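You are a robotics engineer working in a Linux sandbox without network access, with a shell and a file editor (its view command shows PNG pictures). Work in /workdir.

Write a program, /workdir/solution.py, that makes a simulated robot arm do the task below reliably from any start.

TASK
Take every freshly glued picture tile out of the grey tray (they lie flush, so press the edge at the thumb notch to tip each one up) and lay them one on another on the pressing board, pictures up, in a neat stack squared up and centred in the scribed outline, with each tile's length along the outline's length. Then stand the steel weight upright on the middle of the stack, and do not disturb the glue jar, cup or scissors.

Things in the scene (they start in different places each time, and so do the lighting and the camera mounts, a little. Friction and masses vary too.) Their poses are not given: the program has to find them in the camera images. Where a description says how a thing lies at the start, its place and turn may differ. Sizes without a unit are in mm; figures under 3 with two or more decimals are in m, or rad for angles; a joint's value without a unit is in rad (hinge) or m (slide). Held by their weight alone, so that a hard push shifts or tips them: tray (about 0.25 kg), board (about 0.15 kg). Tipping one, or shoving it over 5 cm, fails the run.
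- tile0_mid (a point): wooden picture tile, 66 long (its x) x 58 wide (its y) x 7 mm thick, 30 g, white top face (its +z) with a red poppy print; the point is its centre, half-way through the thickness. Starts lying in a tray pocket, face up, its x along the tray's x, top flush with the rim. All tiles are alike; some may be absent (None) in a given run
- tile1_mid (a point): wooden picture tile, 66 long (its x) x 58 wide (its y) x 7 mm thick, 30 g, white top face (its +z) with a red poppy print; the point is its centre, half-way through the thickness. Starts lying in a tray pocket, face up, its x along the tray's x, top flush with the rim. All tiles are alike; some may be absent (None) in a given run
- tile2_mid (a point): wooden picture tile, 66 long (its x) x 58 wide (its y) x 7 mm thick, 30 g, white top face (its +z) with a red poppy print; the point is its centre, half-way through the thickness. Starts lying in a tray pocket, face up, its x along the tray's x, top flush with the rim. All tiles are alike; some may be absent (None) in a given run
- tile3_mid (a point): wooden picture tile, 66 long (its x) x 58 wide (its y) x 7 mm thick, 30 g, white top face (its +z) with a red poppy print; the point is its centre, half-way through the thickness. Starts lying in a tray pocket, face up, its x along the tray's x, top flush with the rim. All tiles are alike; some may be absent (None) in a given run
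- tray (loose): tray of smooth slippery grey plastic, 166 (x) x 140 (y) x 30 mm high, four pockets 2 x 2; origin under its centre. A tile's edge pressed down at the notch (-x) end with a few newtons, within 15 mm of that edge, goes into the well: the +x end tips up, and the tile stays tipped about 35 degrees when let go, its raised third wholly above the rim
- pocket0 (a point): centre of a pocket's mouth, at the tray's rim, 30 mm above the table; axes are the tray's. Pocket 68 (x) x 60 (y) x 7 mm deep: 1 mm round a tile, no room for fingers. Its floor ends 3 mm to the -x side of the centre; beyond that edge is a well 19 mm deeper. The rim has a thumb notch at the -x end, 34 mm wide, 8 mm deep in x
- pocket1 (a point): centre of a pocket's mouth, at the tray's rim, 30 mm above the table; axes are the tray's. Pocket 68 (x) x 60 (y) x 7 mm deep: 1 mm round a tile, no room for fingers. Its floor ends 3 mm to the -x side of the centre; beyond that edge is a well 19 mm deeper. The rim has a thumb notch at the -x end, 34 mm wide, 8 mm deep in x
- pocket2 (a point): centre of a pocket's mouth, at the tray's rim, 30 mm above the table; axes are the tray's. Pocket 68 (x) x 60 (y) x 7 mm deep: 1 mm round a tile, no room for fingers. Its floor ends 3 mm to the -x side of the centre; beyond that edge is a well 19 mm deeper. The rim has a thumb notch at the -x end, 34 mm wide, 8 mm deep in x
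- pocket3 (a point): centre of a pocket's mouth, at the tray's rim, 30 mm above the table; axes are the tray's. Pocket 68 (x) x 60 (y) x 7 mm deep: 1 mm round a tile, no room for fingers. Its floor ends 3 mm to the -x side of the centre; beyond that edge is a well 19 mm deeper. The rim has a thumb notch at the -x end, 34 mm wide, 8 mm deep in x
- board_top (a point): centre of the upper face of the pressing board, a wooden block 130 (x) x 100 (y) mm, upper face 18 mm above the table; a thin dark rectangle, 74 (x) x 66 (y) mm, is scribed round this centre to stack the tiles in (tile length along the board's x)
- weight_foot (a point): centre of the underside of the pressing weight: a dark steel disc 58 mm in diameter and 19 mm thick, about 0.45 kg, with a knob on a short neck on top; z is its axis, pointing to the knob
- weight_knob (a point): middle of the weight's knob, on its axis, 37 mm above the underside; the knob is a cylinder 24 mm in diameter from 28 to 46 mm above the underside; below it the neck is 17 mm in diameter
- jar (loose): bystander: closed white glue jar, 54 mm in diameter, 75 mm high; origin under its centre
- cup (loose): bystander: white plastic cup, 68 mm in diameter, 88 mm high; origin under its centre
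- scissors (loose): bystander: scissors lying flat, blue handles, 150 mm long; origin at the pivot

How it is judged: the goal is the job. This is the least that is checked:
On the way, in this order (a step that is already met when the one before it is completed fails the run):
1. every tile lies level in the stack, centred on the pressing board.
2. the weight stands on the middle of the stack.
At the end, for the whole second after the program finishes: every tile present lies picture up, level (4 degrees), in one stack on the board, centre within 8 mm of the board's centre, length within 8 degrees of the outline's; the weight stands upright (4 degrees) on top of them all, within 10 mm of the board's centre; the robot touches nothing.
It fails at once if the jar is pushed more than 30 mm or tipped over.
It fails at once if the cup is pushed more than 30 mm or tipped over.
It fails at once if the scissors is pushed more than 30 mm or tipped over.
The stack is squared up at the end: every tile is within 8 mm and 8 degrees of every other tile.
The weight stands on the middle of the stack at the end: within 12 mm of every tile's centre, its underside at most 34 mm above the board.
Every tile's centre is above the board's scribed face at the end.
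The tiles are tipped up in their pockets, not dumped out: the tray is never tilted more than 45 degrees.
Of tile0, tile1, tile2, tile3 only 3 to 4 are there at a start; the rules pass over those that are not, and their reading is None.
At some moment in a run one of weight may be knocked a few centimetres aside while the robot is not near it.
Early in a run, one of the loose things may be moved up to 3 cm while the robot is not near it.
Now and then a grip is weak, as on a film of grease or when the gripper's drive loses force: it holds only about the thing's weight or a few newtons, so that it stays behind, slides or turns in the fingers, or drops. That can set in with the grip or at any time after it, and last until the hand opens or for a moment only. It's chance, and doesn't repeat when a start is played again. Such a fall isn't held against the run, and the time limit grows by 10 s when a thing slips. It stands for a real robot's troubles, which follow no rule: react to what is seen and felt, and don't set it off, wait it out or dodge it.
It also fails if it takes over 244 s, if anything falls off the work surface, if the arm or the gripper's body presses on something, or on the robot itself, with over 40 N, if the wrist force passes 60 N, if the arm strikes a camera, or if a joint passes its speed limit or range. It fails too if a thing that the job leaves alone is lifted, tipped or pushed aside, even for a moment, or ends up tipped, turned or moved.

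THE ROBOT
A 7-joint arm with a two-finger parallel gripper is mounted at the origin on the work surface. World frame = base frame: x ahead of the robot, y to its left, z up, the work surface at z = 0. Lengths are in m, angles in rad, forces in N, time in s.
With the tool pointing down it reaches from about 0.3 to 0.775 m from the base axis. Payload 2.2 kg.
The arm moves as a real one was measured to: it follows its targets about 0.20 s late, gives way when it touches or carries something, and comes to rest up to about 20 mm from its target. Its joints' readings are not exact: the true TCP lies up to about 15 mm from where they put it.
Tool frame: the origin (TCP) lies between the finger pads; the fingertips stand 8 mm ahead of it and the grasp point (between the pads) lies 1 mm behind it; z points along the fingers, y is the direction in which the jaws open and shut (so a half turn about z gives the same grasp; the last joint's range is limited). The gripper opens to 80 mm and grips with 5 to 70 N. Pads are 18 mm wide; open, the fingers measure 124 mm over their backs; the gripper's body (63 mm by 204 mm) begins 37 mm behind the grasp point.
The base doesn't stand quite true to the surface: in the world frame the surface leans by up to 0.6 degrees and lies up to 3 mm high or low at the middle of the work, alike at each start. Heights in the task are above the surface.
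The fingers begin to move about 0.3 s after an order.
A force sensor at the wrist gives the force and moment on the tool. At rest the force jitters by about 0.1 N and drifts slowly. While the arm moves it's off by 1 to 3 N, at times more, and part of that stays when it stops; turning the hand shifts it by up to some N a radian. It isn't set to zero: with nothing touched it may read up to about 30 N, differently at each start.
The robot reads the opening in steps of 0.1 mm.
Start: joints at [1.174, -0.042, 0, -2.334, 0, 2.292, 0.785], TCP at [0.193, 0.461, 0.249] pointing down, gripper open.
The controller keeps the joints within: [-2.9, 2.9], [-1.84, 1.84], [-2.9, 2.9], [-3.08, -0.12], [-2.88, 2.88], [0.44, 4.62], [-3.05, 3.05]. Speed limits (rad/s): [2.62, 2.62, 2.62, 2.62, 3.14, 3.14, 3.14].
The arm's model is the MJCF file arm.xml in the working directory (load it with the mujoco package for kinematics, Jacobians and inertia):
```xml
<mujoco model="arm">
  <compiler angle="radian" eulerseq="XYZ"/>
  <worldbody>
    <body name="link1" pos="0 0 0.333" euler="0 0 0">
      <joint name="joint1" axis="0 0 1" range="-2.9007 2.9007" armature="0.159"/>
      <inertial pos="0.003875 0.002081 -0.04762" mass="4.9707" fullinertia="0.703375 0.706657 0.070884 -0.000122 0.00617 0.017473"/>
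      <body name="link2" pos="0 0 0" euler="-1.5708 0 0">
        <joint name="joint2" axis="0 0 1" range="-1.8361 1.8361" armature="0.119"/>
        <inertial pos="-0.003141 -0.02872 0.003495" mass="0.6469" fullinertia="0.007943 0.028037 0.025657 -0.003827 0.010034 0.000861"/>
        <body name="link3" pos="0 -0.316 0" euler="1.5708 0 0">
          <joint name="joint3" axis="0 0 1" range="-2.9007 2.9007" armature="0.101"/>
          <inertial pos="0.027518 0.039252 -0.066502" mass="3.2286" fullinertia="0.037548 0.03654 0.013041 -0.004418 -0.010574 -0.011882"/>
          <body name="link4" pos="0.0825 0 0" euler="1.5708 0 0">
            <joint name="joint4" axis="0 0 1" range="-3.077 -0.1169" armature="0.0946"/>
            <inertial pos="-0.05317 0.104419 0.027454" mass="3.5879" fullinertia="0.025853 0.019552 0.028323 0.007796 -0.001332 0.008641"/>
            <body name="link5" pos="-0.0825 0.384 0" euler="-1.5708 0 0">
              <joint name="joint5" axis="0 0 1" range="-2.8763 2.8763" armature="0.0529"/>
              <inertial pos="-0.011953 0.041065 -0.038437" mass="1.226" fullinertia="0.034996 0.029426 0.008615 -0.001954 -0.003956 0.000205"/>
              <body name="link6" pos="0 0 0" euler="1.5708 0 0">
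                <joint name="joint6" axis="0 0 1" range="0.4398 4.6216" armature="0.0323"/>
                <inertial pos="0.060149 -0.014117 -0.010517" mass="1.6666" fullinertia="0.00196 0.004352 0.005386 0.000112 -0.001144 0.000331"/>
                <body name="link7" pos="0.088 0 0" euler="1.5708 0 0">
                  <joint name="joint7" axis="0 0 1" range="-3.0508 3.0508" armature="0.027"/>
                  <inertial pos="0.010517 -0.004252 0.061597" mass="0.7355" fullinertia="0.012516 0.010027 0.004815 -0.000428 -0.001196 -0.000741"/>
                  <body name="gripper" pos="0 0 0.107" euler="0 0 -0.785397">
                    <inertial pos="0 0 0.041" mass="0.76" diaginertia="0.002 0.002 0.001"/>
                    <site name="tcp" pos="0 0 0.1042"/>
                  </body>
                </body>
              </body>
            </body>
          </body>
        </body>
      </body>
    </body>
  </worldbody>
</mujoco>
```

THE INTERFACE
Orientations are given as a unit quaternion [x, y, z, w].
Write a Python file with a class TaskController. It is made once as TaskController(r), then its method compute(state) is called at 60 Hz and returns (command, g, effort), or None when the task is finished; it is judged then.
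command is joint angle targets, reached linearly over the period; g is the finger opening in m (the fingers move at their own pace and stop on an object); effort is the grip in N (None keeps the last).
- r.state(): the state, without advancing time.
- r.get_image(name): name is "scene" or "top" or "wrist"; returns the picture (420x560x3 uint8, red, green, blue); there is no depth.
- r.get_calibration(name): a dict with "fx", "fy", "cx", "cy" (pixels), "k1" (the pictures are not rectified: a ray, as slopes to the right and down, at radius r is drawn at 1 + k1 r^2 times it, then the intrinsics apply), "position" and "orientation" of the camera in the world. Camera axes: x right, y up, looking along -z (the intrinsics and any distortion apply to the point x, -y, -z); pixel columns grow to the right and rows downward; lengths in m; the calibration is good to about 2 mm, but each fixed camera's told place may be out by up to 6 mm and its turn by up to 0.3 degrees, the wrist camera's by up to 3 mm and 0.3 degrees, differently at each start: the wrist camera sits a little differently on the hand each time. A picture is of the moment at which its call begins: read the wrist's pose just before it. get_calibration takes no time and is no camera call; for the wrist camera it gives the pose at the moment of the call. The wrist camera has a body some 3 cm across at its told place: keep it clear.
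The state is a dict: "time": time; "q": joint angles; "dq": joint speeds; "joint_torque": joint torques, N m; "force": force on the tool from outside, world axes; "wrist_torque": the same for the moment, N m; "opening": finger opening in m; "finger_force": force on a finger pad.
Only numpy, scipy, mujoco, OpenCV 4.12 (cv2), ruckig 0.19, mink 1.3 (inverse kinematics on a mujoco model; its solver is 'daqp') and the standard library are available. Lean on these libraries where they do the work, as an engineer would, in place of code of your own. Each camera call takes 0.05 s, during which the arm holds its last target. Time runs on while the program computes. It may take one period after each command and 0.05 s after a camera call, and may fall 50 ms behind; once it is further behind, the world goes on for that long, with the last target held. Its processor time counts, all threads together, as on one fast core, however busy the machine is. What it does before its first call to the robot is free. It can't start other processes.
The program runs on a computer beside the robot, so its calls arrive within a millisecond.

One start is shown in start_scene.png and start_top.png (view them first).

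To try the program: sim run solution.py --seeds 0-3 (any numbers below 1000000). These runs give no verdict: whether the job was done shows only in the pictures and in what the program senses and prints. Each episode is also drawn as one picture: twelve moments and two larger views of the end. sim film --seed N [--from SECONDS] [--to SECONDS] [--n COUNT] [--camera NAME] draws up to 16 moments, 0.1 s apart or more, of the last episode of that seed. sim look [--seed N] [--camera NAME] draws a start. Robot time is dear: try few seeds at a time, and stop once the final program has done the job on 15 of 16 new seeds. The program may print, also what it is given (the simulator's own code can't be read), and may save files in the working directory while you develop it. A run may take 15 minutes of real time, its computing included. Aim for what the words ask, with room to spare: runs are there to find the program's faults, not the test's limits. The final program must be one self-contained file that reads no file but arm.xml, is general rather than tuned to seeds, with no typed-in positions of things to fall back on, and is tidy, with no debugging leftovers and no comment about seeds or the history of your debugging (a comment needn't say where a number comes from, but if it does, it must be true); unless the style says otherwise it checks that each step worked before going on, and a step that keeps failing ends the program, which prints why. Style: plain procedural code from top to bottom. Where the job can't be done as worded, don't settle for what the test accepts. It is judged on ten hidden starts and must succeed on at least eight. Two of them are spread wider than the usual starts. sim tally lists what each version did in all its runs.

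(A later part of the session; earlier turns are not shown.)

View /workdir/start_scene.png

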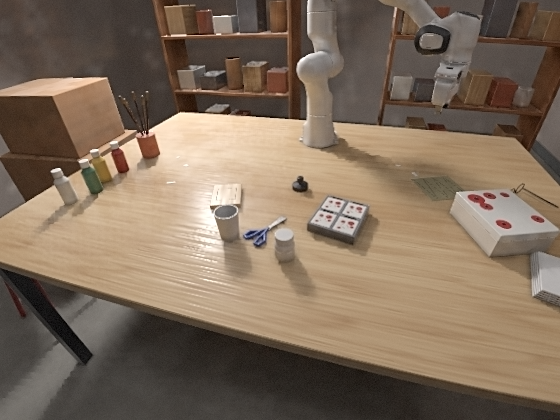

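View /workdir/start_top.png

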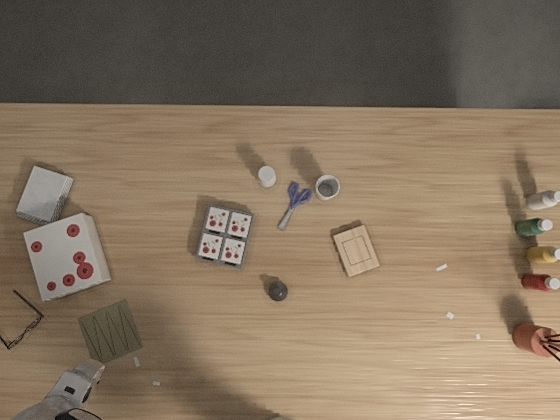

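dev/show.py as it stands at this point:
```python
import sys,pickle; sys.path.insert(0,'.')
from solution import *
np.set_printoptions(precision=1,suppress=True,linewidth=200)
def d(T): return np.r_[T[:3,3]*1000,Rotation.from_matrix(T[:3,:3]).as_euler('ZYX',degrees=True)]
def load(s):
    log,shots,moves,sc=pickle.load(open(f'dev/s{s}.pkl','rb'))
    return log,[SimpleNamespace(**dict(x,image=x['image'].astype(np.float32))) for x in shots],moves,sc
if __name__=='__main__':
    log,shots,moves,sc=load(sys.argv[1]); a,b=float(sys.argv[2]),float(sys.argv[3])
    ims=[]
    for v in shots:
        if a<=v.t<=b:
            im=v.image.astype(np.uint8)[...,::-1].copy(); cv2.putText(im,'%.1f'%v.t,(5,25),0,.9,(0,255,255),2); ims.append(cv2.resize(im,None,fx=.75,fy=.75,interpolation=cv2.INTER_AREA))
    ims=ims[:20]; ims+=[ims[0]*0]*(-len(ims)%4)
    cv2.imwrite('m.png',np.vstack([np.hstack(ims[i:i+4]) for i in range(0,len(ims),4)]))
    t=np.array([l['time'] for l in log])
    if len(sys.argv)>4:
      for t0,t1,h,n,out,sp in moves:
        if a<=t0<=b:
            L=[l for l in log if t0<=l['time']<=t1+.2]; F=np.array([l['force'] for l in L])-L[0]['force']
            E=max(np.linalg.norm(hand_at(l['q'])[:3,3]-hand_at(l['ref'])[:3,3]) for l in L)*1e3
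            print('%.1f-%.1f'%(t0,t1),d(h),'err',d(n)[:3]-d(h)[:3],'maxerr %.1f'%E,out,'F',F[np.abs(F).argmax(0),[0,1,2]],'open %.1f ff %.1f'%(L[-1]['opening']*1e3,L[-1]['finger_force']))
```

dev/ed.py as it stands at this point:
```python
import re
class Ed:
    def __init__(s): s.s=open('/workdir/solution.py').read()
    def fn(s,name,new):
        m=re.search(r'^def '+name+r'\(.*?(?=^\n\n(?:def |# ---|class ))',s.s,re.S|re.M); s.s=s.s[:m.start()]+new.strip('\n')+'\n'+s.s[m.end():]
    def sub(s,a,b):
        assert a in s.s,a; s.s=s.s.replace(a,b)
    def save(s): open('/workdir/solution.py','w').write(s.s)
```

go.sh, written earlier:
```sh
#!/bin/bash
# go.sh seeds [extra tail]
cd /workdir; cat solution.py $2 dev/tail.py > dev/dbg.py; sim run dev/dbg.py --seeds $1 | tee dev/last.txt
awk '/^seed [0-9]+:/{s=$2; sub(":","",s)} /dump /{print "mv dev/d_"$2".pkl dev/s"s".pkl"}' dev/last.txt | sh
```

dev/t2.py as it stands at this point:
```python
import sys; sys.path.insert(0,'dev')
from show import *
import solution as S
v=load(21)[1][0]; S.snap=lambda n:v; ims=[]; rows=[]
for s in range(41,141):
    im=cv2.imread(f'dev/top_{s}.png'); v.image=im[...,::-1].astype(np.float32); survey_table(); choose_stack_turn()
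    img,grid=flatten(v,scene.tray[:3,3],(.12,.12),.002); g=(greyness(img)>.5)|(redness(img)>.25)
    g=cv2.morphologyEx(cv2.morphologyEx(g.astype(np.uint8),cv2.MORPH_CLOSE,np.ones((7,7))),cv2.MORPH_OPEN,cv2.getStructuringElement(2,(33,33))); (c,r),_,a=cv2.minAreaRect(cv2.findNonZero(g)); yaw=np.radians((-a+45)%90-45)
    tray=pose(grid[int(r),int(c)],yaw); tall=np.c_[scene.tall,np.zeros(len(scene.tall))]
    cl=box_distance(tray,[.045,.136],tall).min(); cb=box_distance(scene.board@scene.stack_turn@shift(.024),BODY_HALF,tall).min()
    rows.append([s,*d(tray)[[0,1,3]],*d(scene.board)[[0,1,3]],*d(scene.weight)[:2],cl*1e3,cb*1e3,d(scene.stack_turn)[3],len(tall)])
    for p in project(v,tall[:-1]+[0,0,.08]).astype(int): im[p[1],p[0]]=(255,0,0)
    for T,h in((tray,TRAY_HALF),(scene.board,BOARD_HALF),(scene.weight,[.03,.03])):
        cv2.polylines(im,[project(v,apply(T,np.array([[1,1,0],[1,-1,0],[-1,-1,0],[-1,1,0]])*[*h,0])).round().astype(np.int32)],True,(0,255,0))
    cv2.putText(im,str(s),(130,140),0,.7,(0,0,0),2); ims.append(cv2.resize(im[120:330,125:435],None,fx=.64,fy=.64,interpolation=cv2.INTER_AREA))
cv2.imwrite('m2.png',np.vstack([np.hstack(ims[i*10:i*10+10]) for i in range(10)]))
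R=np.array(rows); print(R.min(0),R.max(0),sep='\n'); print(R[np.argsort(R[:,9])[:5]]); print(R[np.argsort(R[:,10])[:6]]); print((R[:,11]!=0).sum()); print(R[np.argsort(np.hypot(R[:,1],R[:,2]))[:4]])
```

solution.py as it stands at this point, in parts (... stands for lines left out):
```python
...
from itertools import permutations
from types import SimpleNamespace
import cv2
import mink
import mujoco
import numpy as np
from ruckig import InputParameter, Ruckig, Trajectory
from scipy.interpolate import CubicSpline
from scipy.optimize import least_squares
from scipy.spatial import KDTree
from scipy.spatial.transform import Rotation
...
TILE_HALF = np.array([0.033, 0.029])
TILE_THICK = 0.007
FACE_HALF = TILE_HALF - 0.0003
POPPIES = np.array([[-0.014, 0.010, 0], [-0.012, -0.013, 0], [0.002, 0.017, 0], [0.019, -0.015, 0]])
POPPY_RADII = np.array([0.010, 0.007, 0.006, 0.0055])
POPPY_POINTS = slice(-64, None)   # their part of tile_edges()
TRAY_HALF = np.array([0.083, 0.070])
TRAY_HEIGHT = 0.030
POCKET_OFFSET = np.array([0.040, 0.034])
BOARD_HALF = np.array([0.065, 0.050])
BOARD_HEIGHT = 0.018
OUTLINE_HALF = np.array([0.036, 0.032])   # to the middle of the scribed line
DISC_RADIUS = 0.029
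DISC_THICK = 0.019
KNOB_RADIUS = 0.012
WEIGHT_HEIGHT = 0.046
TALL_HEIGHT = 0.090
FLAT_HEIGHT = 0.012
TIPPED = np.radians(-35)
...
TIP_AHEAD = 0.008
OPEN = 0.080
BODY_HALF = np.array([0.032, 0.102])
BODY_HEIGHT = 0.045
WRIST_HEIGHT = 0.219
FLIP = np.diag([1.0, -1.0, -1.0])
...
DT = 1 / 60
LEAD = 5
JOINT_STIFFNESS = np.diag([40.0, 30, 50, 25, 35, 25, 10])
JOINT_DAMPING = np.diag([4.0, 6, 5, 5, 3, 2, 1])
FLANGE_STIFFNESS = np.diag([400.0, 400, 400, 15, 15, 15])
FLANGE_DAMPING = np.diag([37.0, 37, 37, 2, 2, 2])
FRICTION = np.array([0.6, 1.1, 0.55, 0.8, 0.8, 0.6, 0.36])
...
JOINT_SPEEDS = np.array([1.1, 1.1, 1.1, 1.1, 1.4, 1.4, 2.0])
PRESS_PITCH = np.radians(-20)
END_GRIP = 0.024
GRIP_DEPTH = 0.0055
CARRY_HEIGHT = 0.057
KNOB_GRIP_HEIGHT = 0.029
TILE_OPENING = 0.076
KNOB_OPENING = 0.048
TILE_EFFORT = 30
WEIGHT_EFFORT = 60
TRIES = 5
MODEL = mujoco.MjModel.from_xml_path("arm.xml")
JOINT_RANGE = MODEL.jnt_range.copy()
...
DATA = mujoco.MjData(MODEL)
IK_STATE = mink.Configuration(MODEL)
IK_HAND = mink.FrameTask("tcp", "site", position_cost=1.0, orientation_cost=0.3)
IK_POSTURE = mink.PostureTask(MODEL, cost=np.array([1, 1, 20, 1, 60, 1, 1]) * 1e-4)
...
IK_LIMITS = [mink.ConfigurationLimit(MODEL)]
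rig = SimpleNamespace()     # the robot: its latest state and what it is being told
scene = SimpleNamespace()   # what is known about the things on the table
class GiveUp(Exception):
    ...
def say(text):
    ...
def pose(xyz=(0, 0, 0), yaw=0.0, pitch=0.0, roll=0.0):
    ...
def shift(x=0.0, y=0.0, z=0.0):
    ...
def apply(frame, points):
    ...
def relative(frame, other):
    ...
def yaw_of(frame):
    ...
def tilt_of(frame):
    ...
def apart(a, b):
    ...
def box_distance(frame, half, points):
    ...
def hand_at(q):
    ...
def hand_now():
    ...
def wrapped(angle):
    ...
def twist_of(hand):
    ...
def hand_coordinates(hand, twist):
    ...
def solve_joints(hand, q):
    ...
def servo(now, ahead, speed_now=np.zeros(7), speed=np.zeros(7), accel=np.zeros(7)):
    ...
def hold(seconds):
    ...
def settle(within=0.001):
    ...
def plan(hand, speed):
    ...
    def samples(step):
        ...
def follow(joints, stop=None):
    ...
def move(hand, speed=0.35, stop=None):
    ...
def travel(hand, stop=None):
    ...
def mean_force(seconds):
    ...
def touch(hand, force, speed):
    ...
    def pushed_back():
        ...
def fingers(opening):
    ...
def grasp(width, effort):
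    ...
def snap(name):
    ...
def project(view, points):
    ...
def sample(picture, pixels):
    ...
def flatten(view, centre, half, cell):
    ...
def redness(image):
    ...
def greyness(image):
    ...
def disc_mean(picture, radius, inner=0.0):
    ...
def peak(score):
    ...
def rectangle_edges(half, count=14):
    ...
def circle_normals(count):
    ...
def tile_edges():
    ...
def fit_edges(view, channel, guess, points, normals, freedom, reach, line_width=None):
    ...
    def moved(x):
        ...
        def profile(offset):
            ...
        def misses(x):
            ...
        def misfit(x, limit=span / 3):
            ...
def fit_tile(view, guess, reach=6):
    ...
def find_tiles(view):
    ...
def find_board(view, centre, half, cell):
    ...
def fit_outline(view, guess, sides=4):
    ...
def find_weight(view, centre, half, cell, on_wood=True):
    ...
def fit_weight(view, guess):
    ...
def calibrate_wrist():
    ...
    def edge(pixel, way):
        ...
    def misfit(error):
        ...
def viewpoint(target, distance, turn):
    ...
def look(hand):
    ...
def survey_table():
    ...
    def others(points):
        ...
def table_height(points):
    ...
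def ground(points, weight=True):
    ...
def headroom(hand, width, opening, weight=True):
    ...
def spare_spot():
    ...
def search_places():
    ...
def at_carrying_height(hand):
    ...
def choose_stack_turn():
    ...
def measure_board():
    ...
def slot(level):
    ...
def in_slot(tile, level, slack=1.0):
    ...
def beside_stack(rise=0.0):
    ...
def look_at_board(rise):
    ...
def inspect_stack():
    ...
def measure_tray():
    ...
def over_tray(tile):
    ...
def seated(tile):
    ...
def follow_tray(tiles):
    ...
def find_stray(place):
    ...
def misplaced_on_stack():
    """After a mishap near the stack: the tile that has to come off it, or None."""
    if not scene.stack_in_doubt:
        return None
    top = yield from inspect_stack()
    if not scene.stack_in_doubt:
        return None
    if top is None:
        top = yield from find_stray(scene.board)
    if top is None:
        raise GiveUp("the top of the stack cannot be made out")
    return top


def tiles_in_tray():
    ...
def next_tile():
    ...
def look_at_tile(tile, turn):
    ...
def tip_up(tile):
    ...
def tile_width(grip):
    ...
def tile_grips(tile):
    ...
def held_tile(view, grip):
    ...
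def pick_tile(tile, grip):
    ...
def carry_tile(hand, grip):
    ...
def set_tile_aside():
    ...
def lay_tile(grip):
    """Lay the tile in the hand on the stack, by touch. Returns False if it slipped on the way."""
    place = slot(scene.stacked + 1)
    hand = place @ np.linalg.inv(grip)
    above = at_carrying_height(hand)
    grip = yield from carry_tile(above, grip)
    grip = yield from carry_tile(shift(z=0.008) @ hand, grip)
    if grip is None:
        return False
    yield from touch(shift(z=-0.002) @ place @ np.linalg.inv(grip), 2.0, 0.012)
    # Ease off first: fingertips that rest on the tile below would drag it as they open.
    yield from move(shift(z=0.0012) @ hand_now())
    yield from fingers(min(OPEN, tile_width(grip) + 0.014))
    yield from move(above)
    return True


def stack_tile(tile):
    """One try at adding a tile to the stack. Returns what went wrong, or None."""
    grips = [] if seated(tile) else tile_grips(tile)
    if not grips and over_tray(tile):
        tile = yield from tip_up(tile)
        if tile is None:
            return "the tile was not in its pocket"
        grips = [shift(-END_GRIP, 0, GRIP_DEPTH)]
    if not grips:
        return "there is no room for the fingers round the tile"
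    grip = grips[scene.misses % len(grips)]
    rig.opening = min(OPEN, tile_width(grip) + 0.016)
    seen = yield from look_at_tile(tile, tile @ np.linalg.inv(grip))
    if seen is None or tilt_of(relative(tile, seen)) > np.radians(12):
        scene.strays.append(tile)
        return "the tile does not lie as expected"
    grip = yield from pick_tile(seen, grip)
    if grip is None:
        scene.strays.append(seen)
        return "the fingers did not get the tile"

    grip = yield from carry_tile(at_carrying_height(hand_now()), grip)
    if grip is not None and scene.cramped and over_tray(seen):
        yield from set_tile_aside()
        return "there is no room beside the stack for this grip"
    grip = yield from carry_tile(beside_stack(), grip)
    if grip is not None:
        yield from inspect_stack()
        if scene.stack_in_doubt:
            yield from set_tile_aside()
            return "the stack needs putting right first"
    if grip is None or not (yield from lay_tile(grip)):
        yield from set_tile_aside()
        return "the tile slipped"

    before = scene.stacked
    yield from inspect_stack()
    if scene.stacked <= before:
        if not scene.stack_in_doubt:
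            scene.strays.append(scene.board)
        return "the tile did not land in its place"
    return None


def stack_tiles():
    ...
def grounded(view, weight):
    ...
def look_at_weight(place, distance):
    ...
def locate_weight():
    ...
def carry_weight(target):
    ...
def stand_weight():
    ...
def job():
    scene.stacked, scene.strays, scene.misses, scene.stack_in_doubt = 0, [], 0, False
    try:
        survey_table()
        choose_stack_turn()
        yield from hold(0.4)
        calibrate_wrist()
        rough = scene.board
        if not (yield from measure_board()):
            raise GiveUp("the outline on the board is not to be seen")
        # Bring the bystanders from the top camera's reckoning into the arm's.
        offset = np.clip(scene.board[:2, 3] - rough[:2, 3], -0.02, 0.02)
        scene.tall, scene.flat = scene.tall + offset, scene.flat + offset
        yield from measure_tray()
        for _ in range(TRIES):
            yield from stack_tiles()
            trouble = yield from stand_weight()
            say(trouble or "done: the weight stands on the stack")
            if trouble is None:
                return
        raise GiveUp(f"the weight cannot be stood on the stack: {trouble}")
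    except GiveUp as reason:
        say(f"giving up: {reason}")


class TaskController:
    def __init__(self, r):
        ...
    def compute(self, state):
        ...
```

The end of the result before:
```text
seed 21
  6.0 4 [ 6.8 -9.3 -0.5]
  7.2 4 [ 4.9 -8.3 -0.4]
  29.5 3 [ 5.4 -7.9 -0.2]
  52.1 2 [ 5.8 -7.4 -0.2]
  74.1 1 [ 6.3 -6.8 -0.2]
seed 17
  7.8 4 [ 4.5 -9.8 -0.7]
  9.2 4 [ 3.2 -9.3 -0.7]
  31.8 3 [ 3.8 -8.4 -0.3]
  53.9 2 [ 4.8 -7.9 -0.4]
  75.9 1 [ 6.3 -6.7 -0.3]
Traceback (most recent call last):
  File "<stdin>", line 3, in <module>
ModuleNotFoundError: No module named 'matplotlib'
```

```bash
cd /workdir && python - <<'E'
import sys; sys.path.insert(0,'dev')
from show import *
log,shots,moves,sc=load(21)
R=sc['tray'][:3,:3]
L=[l for l in log if 9.5<l['time']<19.6]
F0=L[0]['force']
for l in L[::8]:
    print('%.2f'%l['time'],'pos',(hand_at(l['q'])[:3,3]-sc['tray'][:3,3])@R*1e3,'F',(l['force']-F0)@R,'open %.1f ff %.1f'%(l['opening']*1e3,l['finger_force']))
E
```

```text
9.52 pos [ -2.4 -44.9  35.3] F [0. 0. 0.] open 0.5 ff 0.0
9.65 pos [  5.6 -40.6  23.1] F [ 0.1  0.5 -0.5] open 0.5 ff 0.0
9.78 pos [ 12.8 -37.4  12.9] F [ 0.1 -0.  -1. ] open 0.5 ff 0.0
9.92 pos [ 15.6 -36.7   9.6] F [ 0.3 -0.  -1. ] open 0.5 ff 0.0
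10.05 pos [ 15.9 -37.    9.6] F [-0.1  0.1 -0.3] open 0.5 ff 0.0
10.18 pos [ 15.9 -37.    9.6] F [-0.4  0.2 -0.2] open 0.5 ff 0.0
10.32 pos [ 15.8 -37.    9.5] F [-0.5  0.2 -0.1] open 0.5 ff 0.0
10.45 pos [ 15.2 -37.    7.5] F [-0.4 -0.1 -0.4] open 0.5 ff 0.0
10.58 pos [ 15.  -36.7   4.7] F [-0.3  0.2 -0.5] open 0.5 ff 0.0
10.72 pos [ 15.2 -36.9   2. ] F [-0.3  0.  -0.2] open 0.5 ff 0.0
10.85 pos [ 15.3 -37.   -0.7] F [-0.3  0.1 -0.3] open 0.5 ff 0.0
10.98 pos [ 15.3 -37.1  -3.4] F [-0.5  0.1 -0.3] open 0.5 ff 0.0
11.12 pos [ 15.2 -37.   -6.1] F [-0.2 -0.1 -0.3] open 0.5 ff 0.0
11.25 pos [ 15.2 -37.1  -8.7] F [-0.3 -0.  -0.1] open 0.5 ff 0.1
11.38 pos [ 15.1 -37.  -11.4] F [-0.3 -0.1 -0.2] open 0.5 ff 0.0
11.52 pos [ 15.5 -36.7 -12.4] F [-1.8 -0.7  3.9] open 0.5 ff 2.1
11.65 pos [ 15.6 -36.6 -12.4] F [-1.6 -1.   3.4] open 0.5 ff 1.8
11.78 pos [ 15.6 -36.5 -12.1] F [-1.2 -0.6  1.2] open 0.5 ff 1.0
11.92 pos [ 15.2 -35.9  -9.2] F [-0.6 -0.1 -1. ] open 0.5 ff 0.0
12.05 pos [ 14.7 -36.6  -2.4] F [-0.2  0.2 -0. ] open 0.5 ff 0.0
12.18 pos [ 13.  -36.3   5.7] F [-0.6  0.1 -0.4] open 0.5 ff 0.0
12.32 pos [ 11.7 -36.7  13.1] F [-0.1 -0.  -0.1] open 0.5 ff 0.0
12.45 pos [ 11.  -37.   15.6] F [-0.3 -0.2 -0.5] open 0.5 ff 0.0
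12.58 pos [ 10.9 -37.1  15.8] F [-0.2  0.1 -0.5] open 0.5 ff 0.0
12.72 pos [ 10.6 -37.3  15.9] F [ 0.   0.2 -0.6] open 0.5 ff 0.0
12.85 pos [  7.8 -38.   16.5] F [ 0.5  0.2 -0. ] open 2.7 ff 0.0
12.98 pos [  2.  -38.9  17.9] F [ 0.4 -0.2 -0.2] open 14.5 ff 0.0
13.12 pos [ -6.2 -39.9  21.1] F [-0.3 -0.1 -0.1] open 27.8 ff 0.0
13.25 pos [-16.2 -41.   24.7] F [-0.5 -0.4  0.1] open 41.1 ff 0.0
13.38 pos [-25.8 -42.2  27.9] F [-0.6  0.2 -0.3] open 54.5 ff 0.0
13.52 pos [-31.3 -42.8  31.2] F [-0.5 -0.2 -0.4] open 67.8 ff 0.0
13.65 pos [-33.1 -43.   32.2] F [0.1 0.1 0.5] open 73.7 ff 0.0
13.78 pos [-32.7 -43.5  31.5] F [ 0.2 -0.4 -0.1] open 73.9 ff 0.0
14.10 pos [-32.6 -43.7  31.4] F [ 0.2 -0.3 -0.1] open 74.0 ff 0.0
14.23 pos [-31.6 -43.7  31.6] F [-0.6 -0.1  0.2] open 74.0 ff 0.0
14.37 pos [-23.1 -42.9  30.5] F [-0.7 -0.1 -0. ] open 74.0 ff 0.0
14.50 pos [ -6.  -40.7  26.7] F [-0.4  0.1  0.2] open 74.0 ff 0.0
14.63 pos [ 15.4 -37.4  22.5] F [ 0.4  0.1 -0.3] open 74.0 ff 0.0
14.77 pos [ 33.8 -34.9  19.1] F [ 0.6 -0.1 -0.3] open 74.0 ff 0.0
14.90 pos [ 41.7 -33.9  17.8] F [-0.2  0.1 -0. ] open 74.0 ff 0.0
15.03 pos [ 43.  -34.1  17.8] F [-0.4 -0.1  0. ] open 74.0 ff 0.0
15.17 pos [ 42.9 -34.   17.9] F [-0.1 -0.2 -0.1] open 74.0 ff 0.0
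15.30 pos [ 42.9 -33.9  17.9] F [-0.2 -0.1 -0.3] open 74.0 ff 0.0
15.43 pos [ 42.9 -33.8  18.1] F [-0.3 -0.1 -0.3] open 74.0 ff 0.0
15.62 pos [ 42.2 -33.8  17.9] F [-0.  -0.1 -0.1] open 74.0 ff 0.0
15.75 pos [ 41.9 -33.7  17.8] F [-0.1 -0.1  0. ] open 74.0 ff 0.0
15.88 pos [ 42.4 -33.9  16.9] F [0.1 0.1 0.2] open 74.0 ff 0.0
16.02 pos [ 43.7 -33.9  14.4] F [-0.2  0.1 -0.3] open 74.0 ff 0.0
16.15 pos [ 46.  -34.8  11.6] F [-0.2 -0.  -0.2] open 74.0 ff 0.0
16.28 pos [ 48.4 -35.5   8.7] F [ 0.  -0.2 -0.3] open 74.0 ff 0.0
16.42 pos [ 50.6 -35.9   5.9] F [-0.  -0.1 -0.4] open 74.0 ff 0.0
16.55 pos [ 51.3 -35.9   4.9] F [-0.4 -0.2 -0.2] open 74.0 ff 0.0
16.68 pos [ 51.3 -35.9   4.9] F [-0.4 -0.1 -0.2] open 74.0 ff 0.0
16.82 pos [ 51.3 -35.9   4.9] F [-0.5  0.1  0.1] open 74.0 ff 0.0
16.95 pos [ 51.3 -35.9   4.9] F [-0.1 -0.1  0. ] open 72.9 ff 0.0
17.08 pos [ 51.3 -35.9   5. ] F [-0.1 -0.1  0.3] open 61.6 ff 0.0
17.22 pos [ 51.3 -35.8   5.1] F [-0.3 -0.2  0. ] open 57.5 ff 30.0
17.35 pos [ 51.3 -35.8   5.1] F [-0.3 -0.2 -0.2] open 57.5 ff 30.0
17.48 pos [ 51.4 -35.8   6.4] F [-0.1 -0.2 -1. ] open 57.5 ff 30.0
17.62 pos [ 53.2 -36.   13.5] F [-0.2 -0.6 -0.5] open 57.5 ff 30.0
17.75 pos [ 55.  -36.1  23. ] F [-0.1 -0.6 -0.5] open 57.5 ff 30.0
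17.88 pos [ 56.4 -35.9  32.7] F [-0.2 -0.3 -0.2] open 57.5 ff 30.0
18.02 pos [ 57.3 -35.2  40.4] F [0.5 0.1 0.3] open 57.5 ff 30.0
18.15 pos [ 57.5 -35.4  42. ] F [ 0.2 -0.6 -0.3] open 57.5 ff 30.0
18.28 pos [ 57.4 -35.4  41.9] F [-0.  -0.3 -0.3] open 57.5 ff 30.0
18.42 pos [ 57.5 -35.9  41.8] F [-0.5 -0.1 -0.5] open 57.5 ff 30.0
18.55 pos [ 57.1 -36.9  40.1] F [-0.3  0.  -0.5] open 57.5 ff 30.0
18.68 pos [ 57.2 -37.3  37.2] F [-0.7 -0.2 -0.5] open 57.5 ff 30.0
18.82 pos [ 57.6 -37.1  35.1] F [ 0.3 -0.1 -0.3] open 57.5 ff 30.0
18.95 pos [ 57.8 -36.8  32.5] F [-0.3 -0.1 -0.8] open 57.5 ff 30.0
19.08 pos [ 58.2 -36.4  31.2] F [-0.3 -0.1 -0.6] open 57.5 ff 30.0
19.22 pos [ 58.7 -36.   30.6] F [-0.1  0.2 -0.5] open 57.5 ff 30.0
19.35 pos [ 58.7 -36.1  29.2] F [-0.5 -0.  -0.5] open 57.5 ff 30.0
19.48 pos [ 58.5 -36.4  29.1] F [-0.4  0.1 -0.8] open 57.5 ff 30.0
```

```bash
cd /workdir && awk 'length>105{print FILENAME":"FNR": "length": "$0}' solution.py; python -m pyflakes solution.py 2>&1 | head
```

```text
solution.py:458: 115:         offsets = steps[best] + np.clip((after - before) / np.maximum(4 * top - 2 * (before + after), 1e-6), -1, 1)
solution.py:487: 106:     cv2.drawContours(red, cv2.findContours(red, cv2.RETR_EXTERNAL, cv2.CHAIN_APPROX_SIMPLE)[0], -1, 1, -1)
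solution.py:495: 112:         near = [i for i in np.argsort(np.linalg.norm(spots - spots[big], axis=1))[1:7] if radii[i] < radii[big]]
solution.py:524: 106:     lines = np.minimum(cv2.morphologyEx(shade[..., 1], cv2.MORPH_BLACKHAT, np.ones((width, width))), 0.25)
solution.py:588: 107:         strip = sample(picture, pixel + steps[:, None, None] * way + np.arange(-2, 3)[:, None] * way[::-1])
solution.py:593: 115:     columns = [side * max(side * edge([pixel[0], row + down], np.array([side, 0]))[0] for down in range(28, 44, 3))
solution.py:647: 109:         rest = (box_distance(scene.tray, 0, points) > 0.135) & (box_distance(scene.weight, 0, points) > 0.05)
solution.py:696: 107:     spots = np.array([[x, y, 0] for x in np.arange(0.36, 0.6, 0.02) for y in np.arange(-0.36, 0.37, 0.02)])
solution.py:697: 108:     room = np.min([box_distance(scene.tray, TRAY_HALF, spots), box_distance(scene.board, BOARD_HALF, spots),
solution.py:699: 111:                    *[box_distance(thing, 0, spots) - 0.05 for thing in (scene.weight, *scene.strays)]], axis=0)
solution.py:825: 108:     return over_tray(tile) and abs(tile[2, 3] - scene.tray[2, 3]) < 0.0045 and tilt_of(tile) < np.radians(5)
solution.py:840: 109:         tiles = find_tiles((yield from look(viewpoint(shift(*place[:2, 3], 0.02), 0.28, pose(pitch=pitch)))))
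solution.py:841: 106:         strays = sorted((tile for tile in tiles if not seated(tile) and apart(tile, scene.board) > 0.012),
solution.py:937: 110:             awkward = sum(abs(twist_of(hand) + np.pi / 4) + 5 * (abs(twist_of(hand)) > 2.7) for hand in hands)
solution.py:953: 110:     _, poppy_share = fit_edges(view, 2, moved, points[POPPY_POINTS], normals[POPPY_POINTS], freedom / 1000, 3)
solution.py:1005: 110:                  spot @ pose([0, 0, CARRY_HEIGHT + 0.05], pitch=0.25), spot @ pose([0, 0, 0.07], pitch=0.25)):
```

```bash
cd /workdir && python - <<'E'
import sys; sys.path.insert(0,'dev')
from ed import Ed
e=Ed()
e.sub('''        offsets = steps[best] + np.clip((after - before) / np.maximum(4 * top - 2 * (before + after), 1e-6), -1, 1)
''','''        bend = np.maximum(4 * top - 2 * (before + after), 1e-6)
        offsets = steps[best] + np.clip((after - before) / bend, -1, 1)
''')
e.sub('''    cv2.drawContours(red, cv2.findContours(red, cv2.RETR_EXTERNAL, cv2.CHAIN_APPROX_SIMPLE)[0], -1, 1, -1)
''','''    outlines, _ = cv2.findContours(red, cv2.RETR_EXTERNAL, cv2.CHAIN_APPROX_SIMPLE)
    cv2.drawContours(red, outlines, -1, 1, -1)
''')
e.sub('''        near = [i for i in np.argsort(np.linalg.norm(spots - spots[big], axis=1))[1:7] if radii[i] < radii[big]]
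''','''        nearest = np.argsort(np.linalg.norm(spots - spots[big], axis=1))[1:7]
        near = [i for i in nearest if radii[i] < radii[big]]
''')
e.sub('''    lines = np.minimum(cv2.morphologyEx(shade[..., 1], cv2.MORPH_BLACKHAT, np.ones((width, width))), 0.25)
    edges = np.minimum(cv2.morphologyEx(shade, cv2.MORPH_GRADIENT, np.ones((3, 3))).max(-1), 0.25) / 2
''','''    lines = cv2.morphologyEx(shade[..., 1], cv2.MORPH_BLACKHAT, np.ones((width, width)))
    edges = cv2.morphologyEx(shade, cv2.MORPH_GRADIENT, np.ones((3, 3))).max(-1)
    lines, edges = np.minimum(lines, 0.25), np.minimum(edges, 0.25) / 2
''')
e.sub('''        strip = sample(picture, pixel + steps[:, None, None] * way + np.arange(-2, 3)[:, None] * way[::-1])
''','''        sideways = np.arange(-2, 3)[:, None] * way[::-1]
        strip = sample(picture, pixel + steps[:, None, None] * way + sideways)
''')
e.sub('''np.array([side, 0]))[0] for down in range(28, 44, 3))
''','''np.array([side, 0]))[0]
                          for down in range(28, 44, 3))
''')
e.sub('''        rest = (box_distance(scene.tray, 0, points) > 0.135) & (box_distance(scene.weight, 0, points) > 0.05)
''','''        rest = ((box_distance(scene.tray, 0, points) > 0.135)
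                & (box_distance(scene.weight, 0, points) > 0.05))
''')
e.sub('''    spots = np.array([[x, y, 0] for x in np.arange(0.36, 0.6, 0.02) for y in np.arange(-0.36, 0.37, 0.02)])
    room = np.min([box_distance(scene.tray, TRAY_HALF, spots), box_distance(scene.board, BOARD_HALF, spots),
                   KDTree(scene.flat).query(spots[:, :2])[0],
                   *[box_distance(thing, 0, spots) - 0.05 for thing in (scene.weight, *scene.strays)]], axis=0)
''','''    spots = np.array([[x, y, 0] for x in np.arange(0.36, 0.6, 0.02)
                      for y in np.arange(-0.36, 0.37, 0.02)])
    small_things = (scene.weight, *scene.strays)
    room = np.min([box_distance(scene.tray, TRAY_HALF, spots),
                   box_distance(scene.board, BOARD_HALF, spots),
                   KDTree(scene.flat).query(spots[:, :2])[0],
                   *[box_distance(thing, 0, spots) - 0.05 for thing in small_things]], axis=0)
''')
e.sub('''    return over_tray(tile) and abs(tile[2, 3] - scene.tray[2, 3]) < 0.0045 and tilt_of(tile) < np.radians(5)
''','''    flush = abs(tile[2, 3] - scene.tray[2, 3]) < 0.0045 and tilt_of(tile) < np.radians(5)
    return flush and over_tray(tile)
''')
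e.sub('''        tiles = find_tiles((yield from look(viewpoint(shift(*place[:2, 3], 0.02), 0.28, pose(pitch=pitch)))))
        strays = sorted((tile for tile in tiles if not seated(tile) and apart(tile, scene.board) > 0.012),
                        key=lambda tile: tile[2, 3])
''','''        view = yield from look(viewpoint(shift(*place[:2, 3], 0.02), 0.28, pose(pitch=pitch)))
        strays = [tile for tile in find_tiles(view)
                  if not seated(tile) and apart(tile, scene.board) > 0.012]
        strays.sort(key=lambda tile: tile[2, 3])
''')
e.sub('''            awkward = sum(abs(twist_of(hand) + np.pi / 4) + 5 * (abs(twist_of(hand)) > 2.7) for hand in hands)
''','''            awkward = sum(abs(twist + np.pi / 4) + 5 * (abs(twist) > 2.7)
                          for twist in map(twist_of, hands))
''')
e.sub('''    _, poppy_share = fit_edges(view, 2, moved, points[POPPY_POINTS], normals[POPPY_POINTS], freedom / 1000, 3)
''','''    poppies = points[POPPY_POINTS], normals[POPPY_POINTS]
    _, poppy_share = fit_edges(view, 2, moved, *poppies, freedom / 1000, 3)
''')
e.sub('''pitch=0.25), spot @ pose([0, 0, 0.07], pitch=0.25)):''','''pitch=0.25),
                 spot @ pose([0, 0, 0.07], pitch=0.25)):''')
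e.save()
E
python -c "import solution" && sim run solution.py --seeds 1000-1003
```

```text
seed 1000: ran (95.99 s, 0.92 s of it while the program computed)
  peaks (forces smoothed over 0.04 s; joint_speed as a share of its limit): {'wrist_N': 5.34, 'joint_speed': 0.65}
  printed:
      29.5 s  1 of 3 tiles stacked
      53.8 s  2 of 3 tiles stacked
      78.2 s  3 of 3 tiles stacked
      94.6 s  done: the weight stands on the stack
seed 1001: ran (91.74 s, 0.91 s of it while the program computed)
  peaks (forces smoothed over 0.04 s; joint_speed as a share of its limit): {'wrist_N': 5.5, 'joint_speed': 0.45}
  printed:
      28.5 s  1 of 3 tiles stacked
      51.4 s  2 of 3 tiles stacked
      73.3 s  3 of 3 tiles stacked
      90.4 s  done: the weight stands on the stack
seed 1002: ran (111.05 s, 1.27 s of it while the program computed)
  peaks (forces smoothed over 0.04 s; joint_speed as a share of its limit): {'wrist_N': 6.43, 'joint_speed': 0.58}
  printed:
      27.5 s  1 of 4 tiles stacked
      50.6 s  2 of 4 tiles stacked
      72.3 s  3 of 4 tiles stacked
      94.5 s  4 of 4 tiles stacked
     109.7 s  done: the weight stands on the stack
seed 1003: ran (103.23 s, 1.2 s of it while the program computed)
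  peaks (forces smoothed over 0.04 s; joint_speed as a share of its limit): {'wrist_N': 5.8, 'joint_speed': 0.5}
  printed:
      22.2 s  the tile slipped
      39.5 s  1 of 3 tiles stacked
      62.5 s  2 of 3 tiles stacked
      85.6 s  3 of 3 tiles stacked
     101.9 s  done: the weight stands on the stack
seed 1000 drawn, picture: /workdir/pics/film_29_1000.png
seed 1001 drawn, picture: /workdir/pics/film_29_1001.png
seed 1002 drawn, picture: /workdir/pics/film_29_1002.png
seed 1003 drawn, picture: /workdir/pics/film_29_1003.png
4 run
```

View /workdir/pics/film_29_1003.png

```bash
cd /workdir && sim tally | tail -1; python -c "
import cv2;print(cv2.imread('pics/film_29_1003.png').shape)"
```

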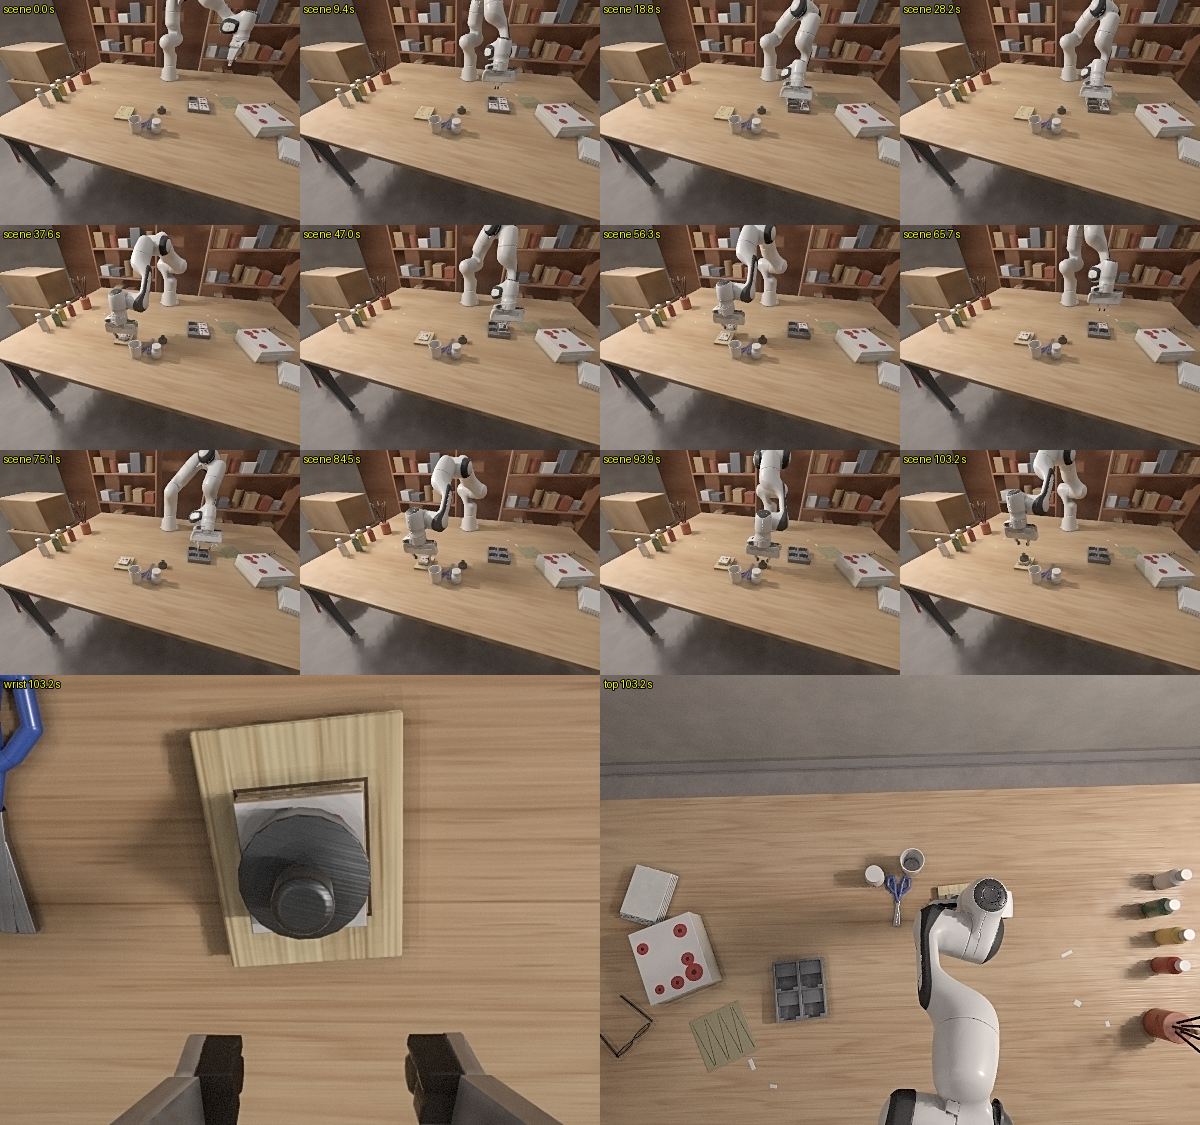

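```text
version 11, solution.py as it stands: 4 runs, on seeds 1000-1003; peak wrist force 6 N, highest fall 1 mm, largest shift of a thing to be left alone 2 mm
(1125, 1200, 3)
```

```bash
cd /workdir && sim run solution.py --seeds 1004-1007; sim tally | tail -1
```

```text
seed 1004: ran (142.03 s, 1.27 s of it while the program computed)
  peaks (forces smoothed over 0.04 s; joint_speed as a share of its limit): {'wrist_N': 5.18, 'joint_speed': 0.45}
  printed:
      26.5 s  the tile did not land in its place
      39.8 s  1 of 4 tiles stacked
      63.2 s  2 of 4 tiles stacked
      84.8 s  the tile slipped
     102.2 s  3 of 4 tiles stacked
     124.4 s  4 of 4 tiles stacked
     140.7 s  done: the weight stands on the stack
seed 1005: ran (89.65 s, 0.87 s of it while the program computed)
  peaks (forces smoothed over 0.04 s; joint_speed as a share of its limit): {'wrist_N': 5.45, 'joint_speed': 0.47}
  printed:
      28.0 s  1 of 3 tiles stacked
      49.1 s  2 of 3 tiles stacked
      71.9 s  3 of 3 tiles stacked
      88.3 s  done: the weight stands on the stack
seed 1006: ran (106.44 s, 1.02 s of it while the program computed)
  peaks (forces smoothed over 0.04 s; joint_speed as a share of its limit): {'wrist_N': 5.63, 'joint_speed': 0.45}
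  printed:
      25.9 s  1 of 4 tiles stacked
      47.3 s  2 of 4 tiles stacked
      68.5 s  3 of 4 tiles stacked
      89.5 s  4 of 4 tiles stacked
     105.1 s  done: the weight stands on the stack
seed 1007: ran (118.51 s, 1.23 s of it while the program computed)
  peaks (forces smoothed over 0.04 s; joint_speed as a share of its limit): {'wrist_N': 5.67, 'joint_speed': 0.45}
  printed:
      26.0 s  1 of 4 tiles stacked
      48.0 s  2 of 4 tiles stacked
      70.0 s  3 of 4 tiles stacked
      84.6 s  the tile slipped
     101.0 s  4 of 4 tiles stacked
     117.2 s  done: the weight stands on the stack
seed 1004 drawn, picture: /workdir/pics/film_33_1004.png
seed 1005 drawn, picture: /workdir/pics/film_33_1005.png
seed 1006 drawn, picture: /workdir/pics/film_33_1006.png
seed 1007 drawn, picture: /workdir/pics/film_33_1007.png
4 run
version 11, solution.py as it stands: 8 runs, on seeds 1000-1007; peak wrist force 6 N, highest fall 2 mm, largest shift of a thing to be left alone 3 mm
```

```bash
cd /workdir && cat > dev/ends.py <<'E'
import sys,glob,cv2,numpy as np
ims=[]
for s in sys.argv[1:]:
    f=sorted(glob.glob(f'pics/film_*_{s}.png'),key=lambda f:int(f.split('_')[1]))[-1]
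    im=cv2.imread(f)[675:]
    im=np.hstack([im[:400,100:500],im[100:500,720:1120][:350].copy() if 0 else cv2.resize(im[100:400,750:1050],(400,400))]).copy()
    cv2.putText(im,s,(5,30),0,1,(0,255,255),2); ims.append(im)
ims+=[ims[0]*0]*(len(ims)%2)
cv2.imwrite('m.png',np.vstack([np.hstack(ims[i:i+2]) for i in range(0,len(ims),2)]))
E
python dev/ends.py 1000 1001 1002 1003 1004 1005 1006 1007; sim film --seed 1004 --from 18 --to 40 --n 16 --camera wrist
```

View /workdir/m.png

View /workdir/pics/part_3_1004.png

```text
picture: /workdir/pics/part_3_1004.png
```

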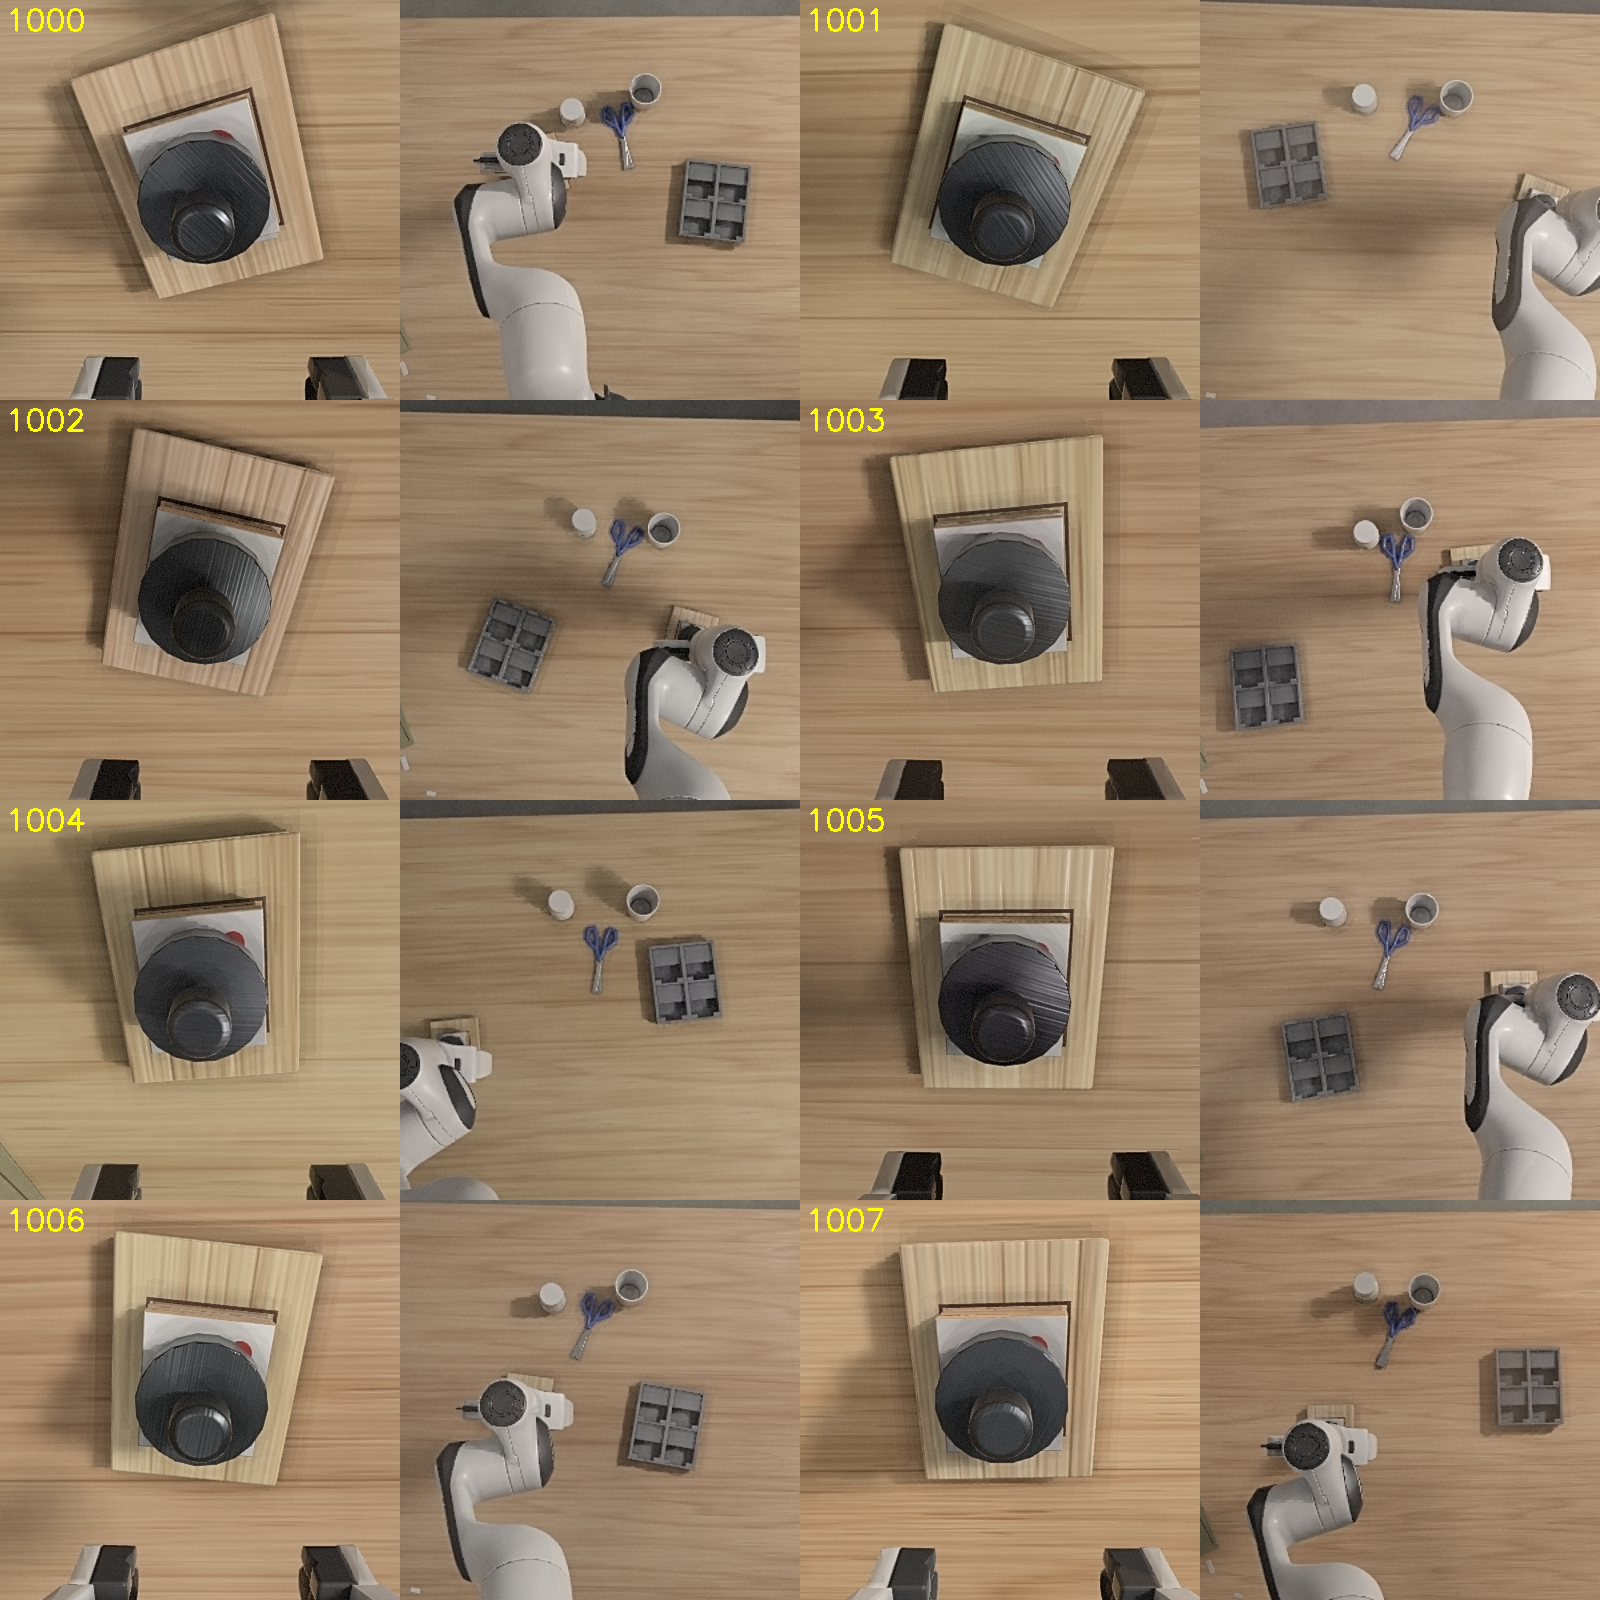

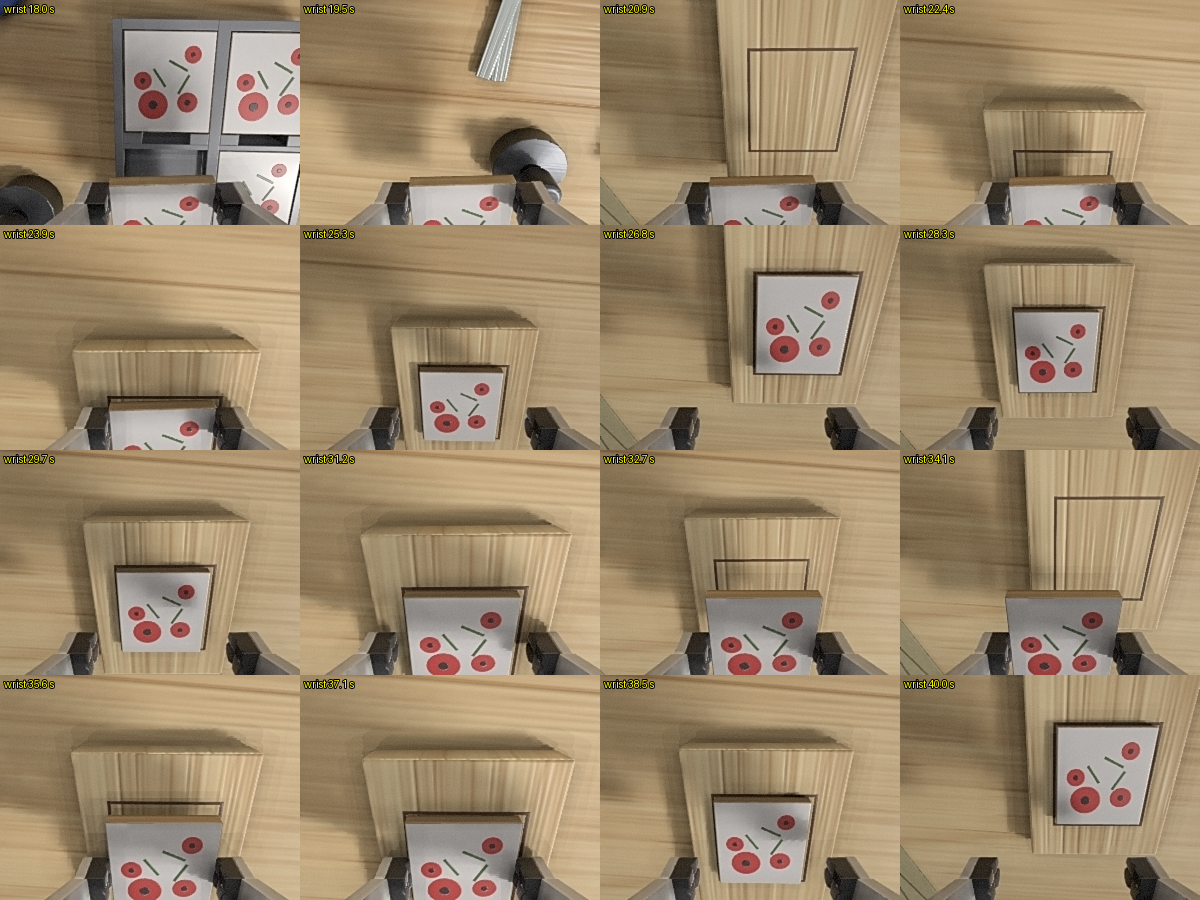

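```bash
cd /workdir && python - <<'E'
import sys; sys.path.insert(0,'dev')
from ed import Ed
e=Ed()
e.sub('''    place = slot(scene.stacked + 1)
    hand = place''','''    place = shift(*scene.aim_off) @ slot(scene.stacked + 1)
    hand = place''')
e.sub('''    yield from inspect_stack()
    if scene.stacked <= before:
        if not scene.stack_in_doubt:
            scene.strays.append(scene.board)
''','''    top = yield from inspect_stack()
    if scene.stacked <= before:
        if not scene.stack_in_doubt:
            scene.strays.append(scene.board)
        elif top is not None and apart(top, scene.board) < 0.007:
            # A near miss is likely to repeat, so aim off by part of it from now on.
            scene.aim_off = np.clip(scene.aim_off + 0.5 * (scene.board - top)[:2, 3], -0.005, 0.005)
''')
e.sub('''[], 0, False
    try:''','''[], 0, False
    scene.aim_off = np.zeros(2)
    try:''')
e.save()
E
dev/go.sh 1004 | grep -v "last look"
```

```text
seed 1004: ran (142.67 s, 1.5 s of it while the program computed)
  peaks (forces smoothed over 0.04 s; joint_speed as a share of its limit): {'wrist_N': 5.24, 'joint_speed': 0.45}
  printed:
      26.5 s  slot 1 [2.4, 2.5, 2.0, 0.1, -1.9, -1.7]
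      26.5 s  the tile did not land in its place
      26.5 s  slot 1 [2.5, 2.6, 2.1, 0.1, -1.9, -1.8]
      39.6 s  slot 1 [1.1, 0.3, 0.9, -0.0, -1.1, -0.9]
      39.6 s  1 of 4 tiles stacked
      63.0 s  slot 2 [0.5, 0.5, 0.8, -0.1, -1.1, -1.0]
      63.0 s  2 of 4 tiles stacked
      84.6 s  the tile slipped
     102.5 s  slot 3 [0.9, -0.7, 0.9, 0.2, -0.8, -1.4]
     102.5 s  3 of 4 tiles stacked
     124.7 s  slot 4 [0.4, -0.2, 0.5, -0.5, -0.8, -1.0]
     124.7 s  4 of 4 tiles stacked
     141.0 s  done: the weight stands on the stack
    weight err [2.2, 0.1, 28.0] turn 0.0 min shares {'outline': 0.79, 'weight': 0.77, 'held': 0.48}
    dump 2172285 mount [-0.31 -1.58  1.6 ]
seed 1004 drawn, picture: /workdir/pics/film_34_1004.png
1 run
```

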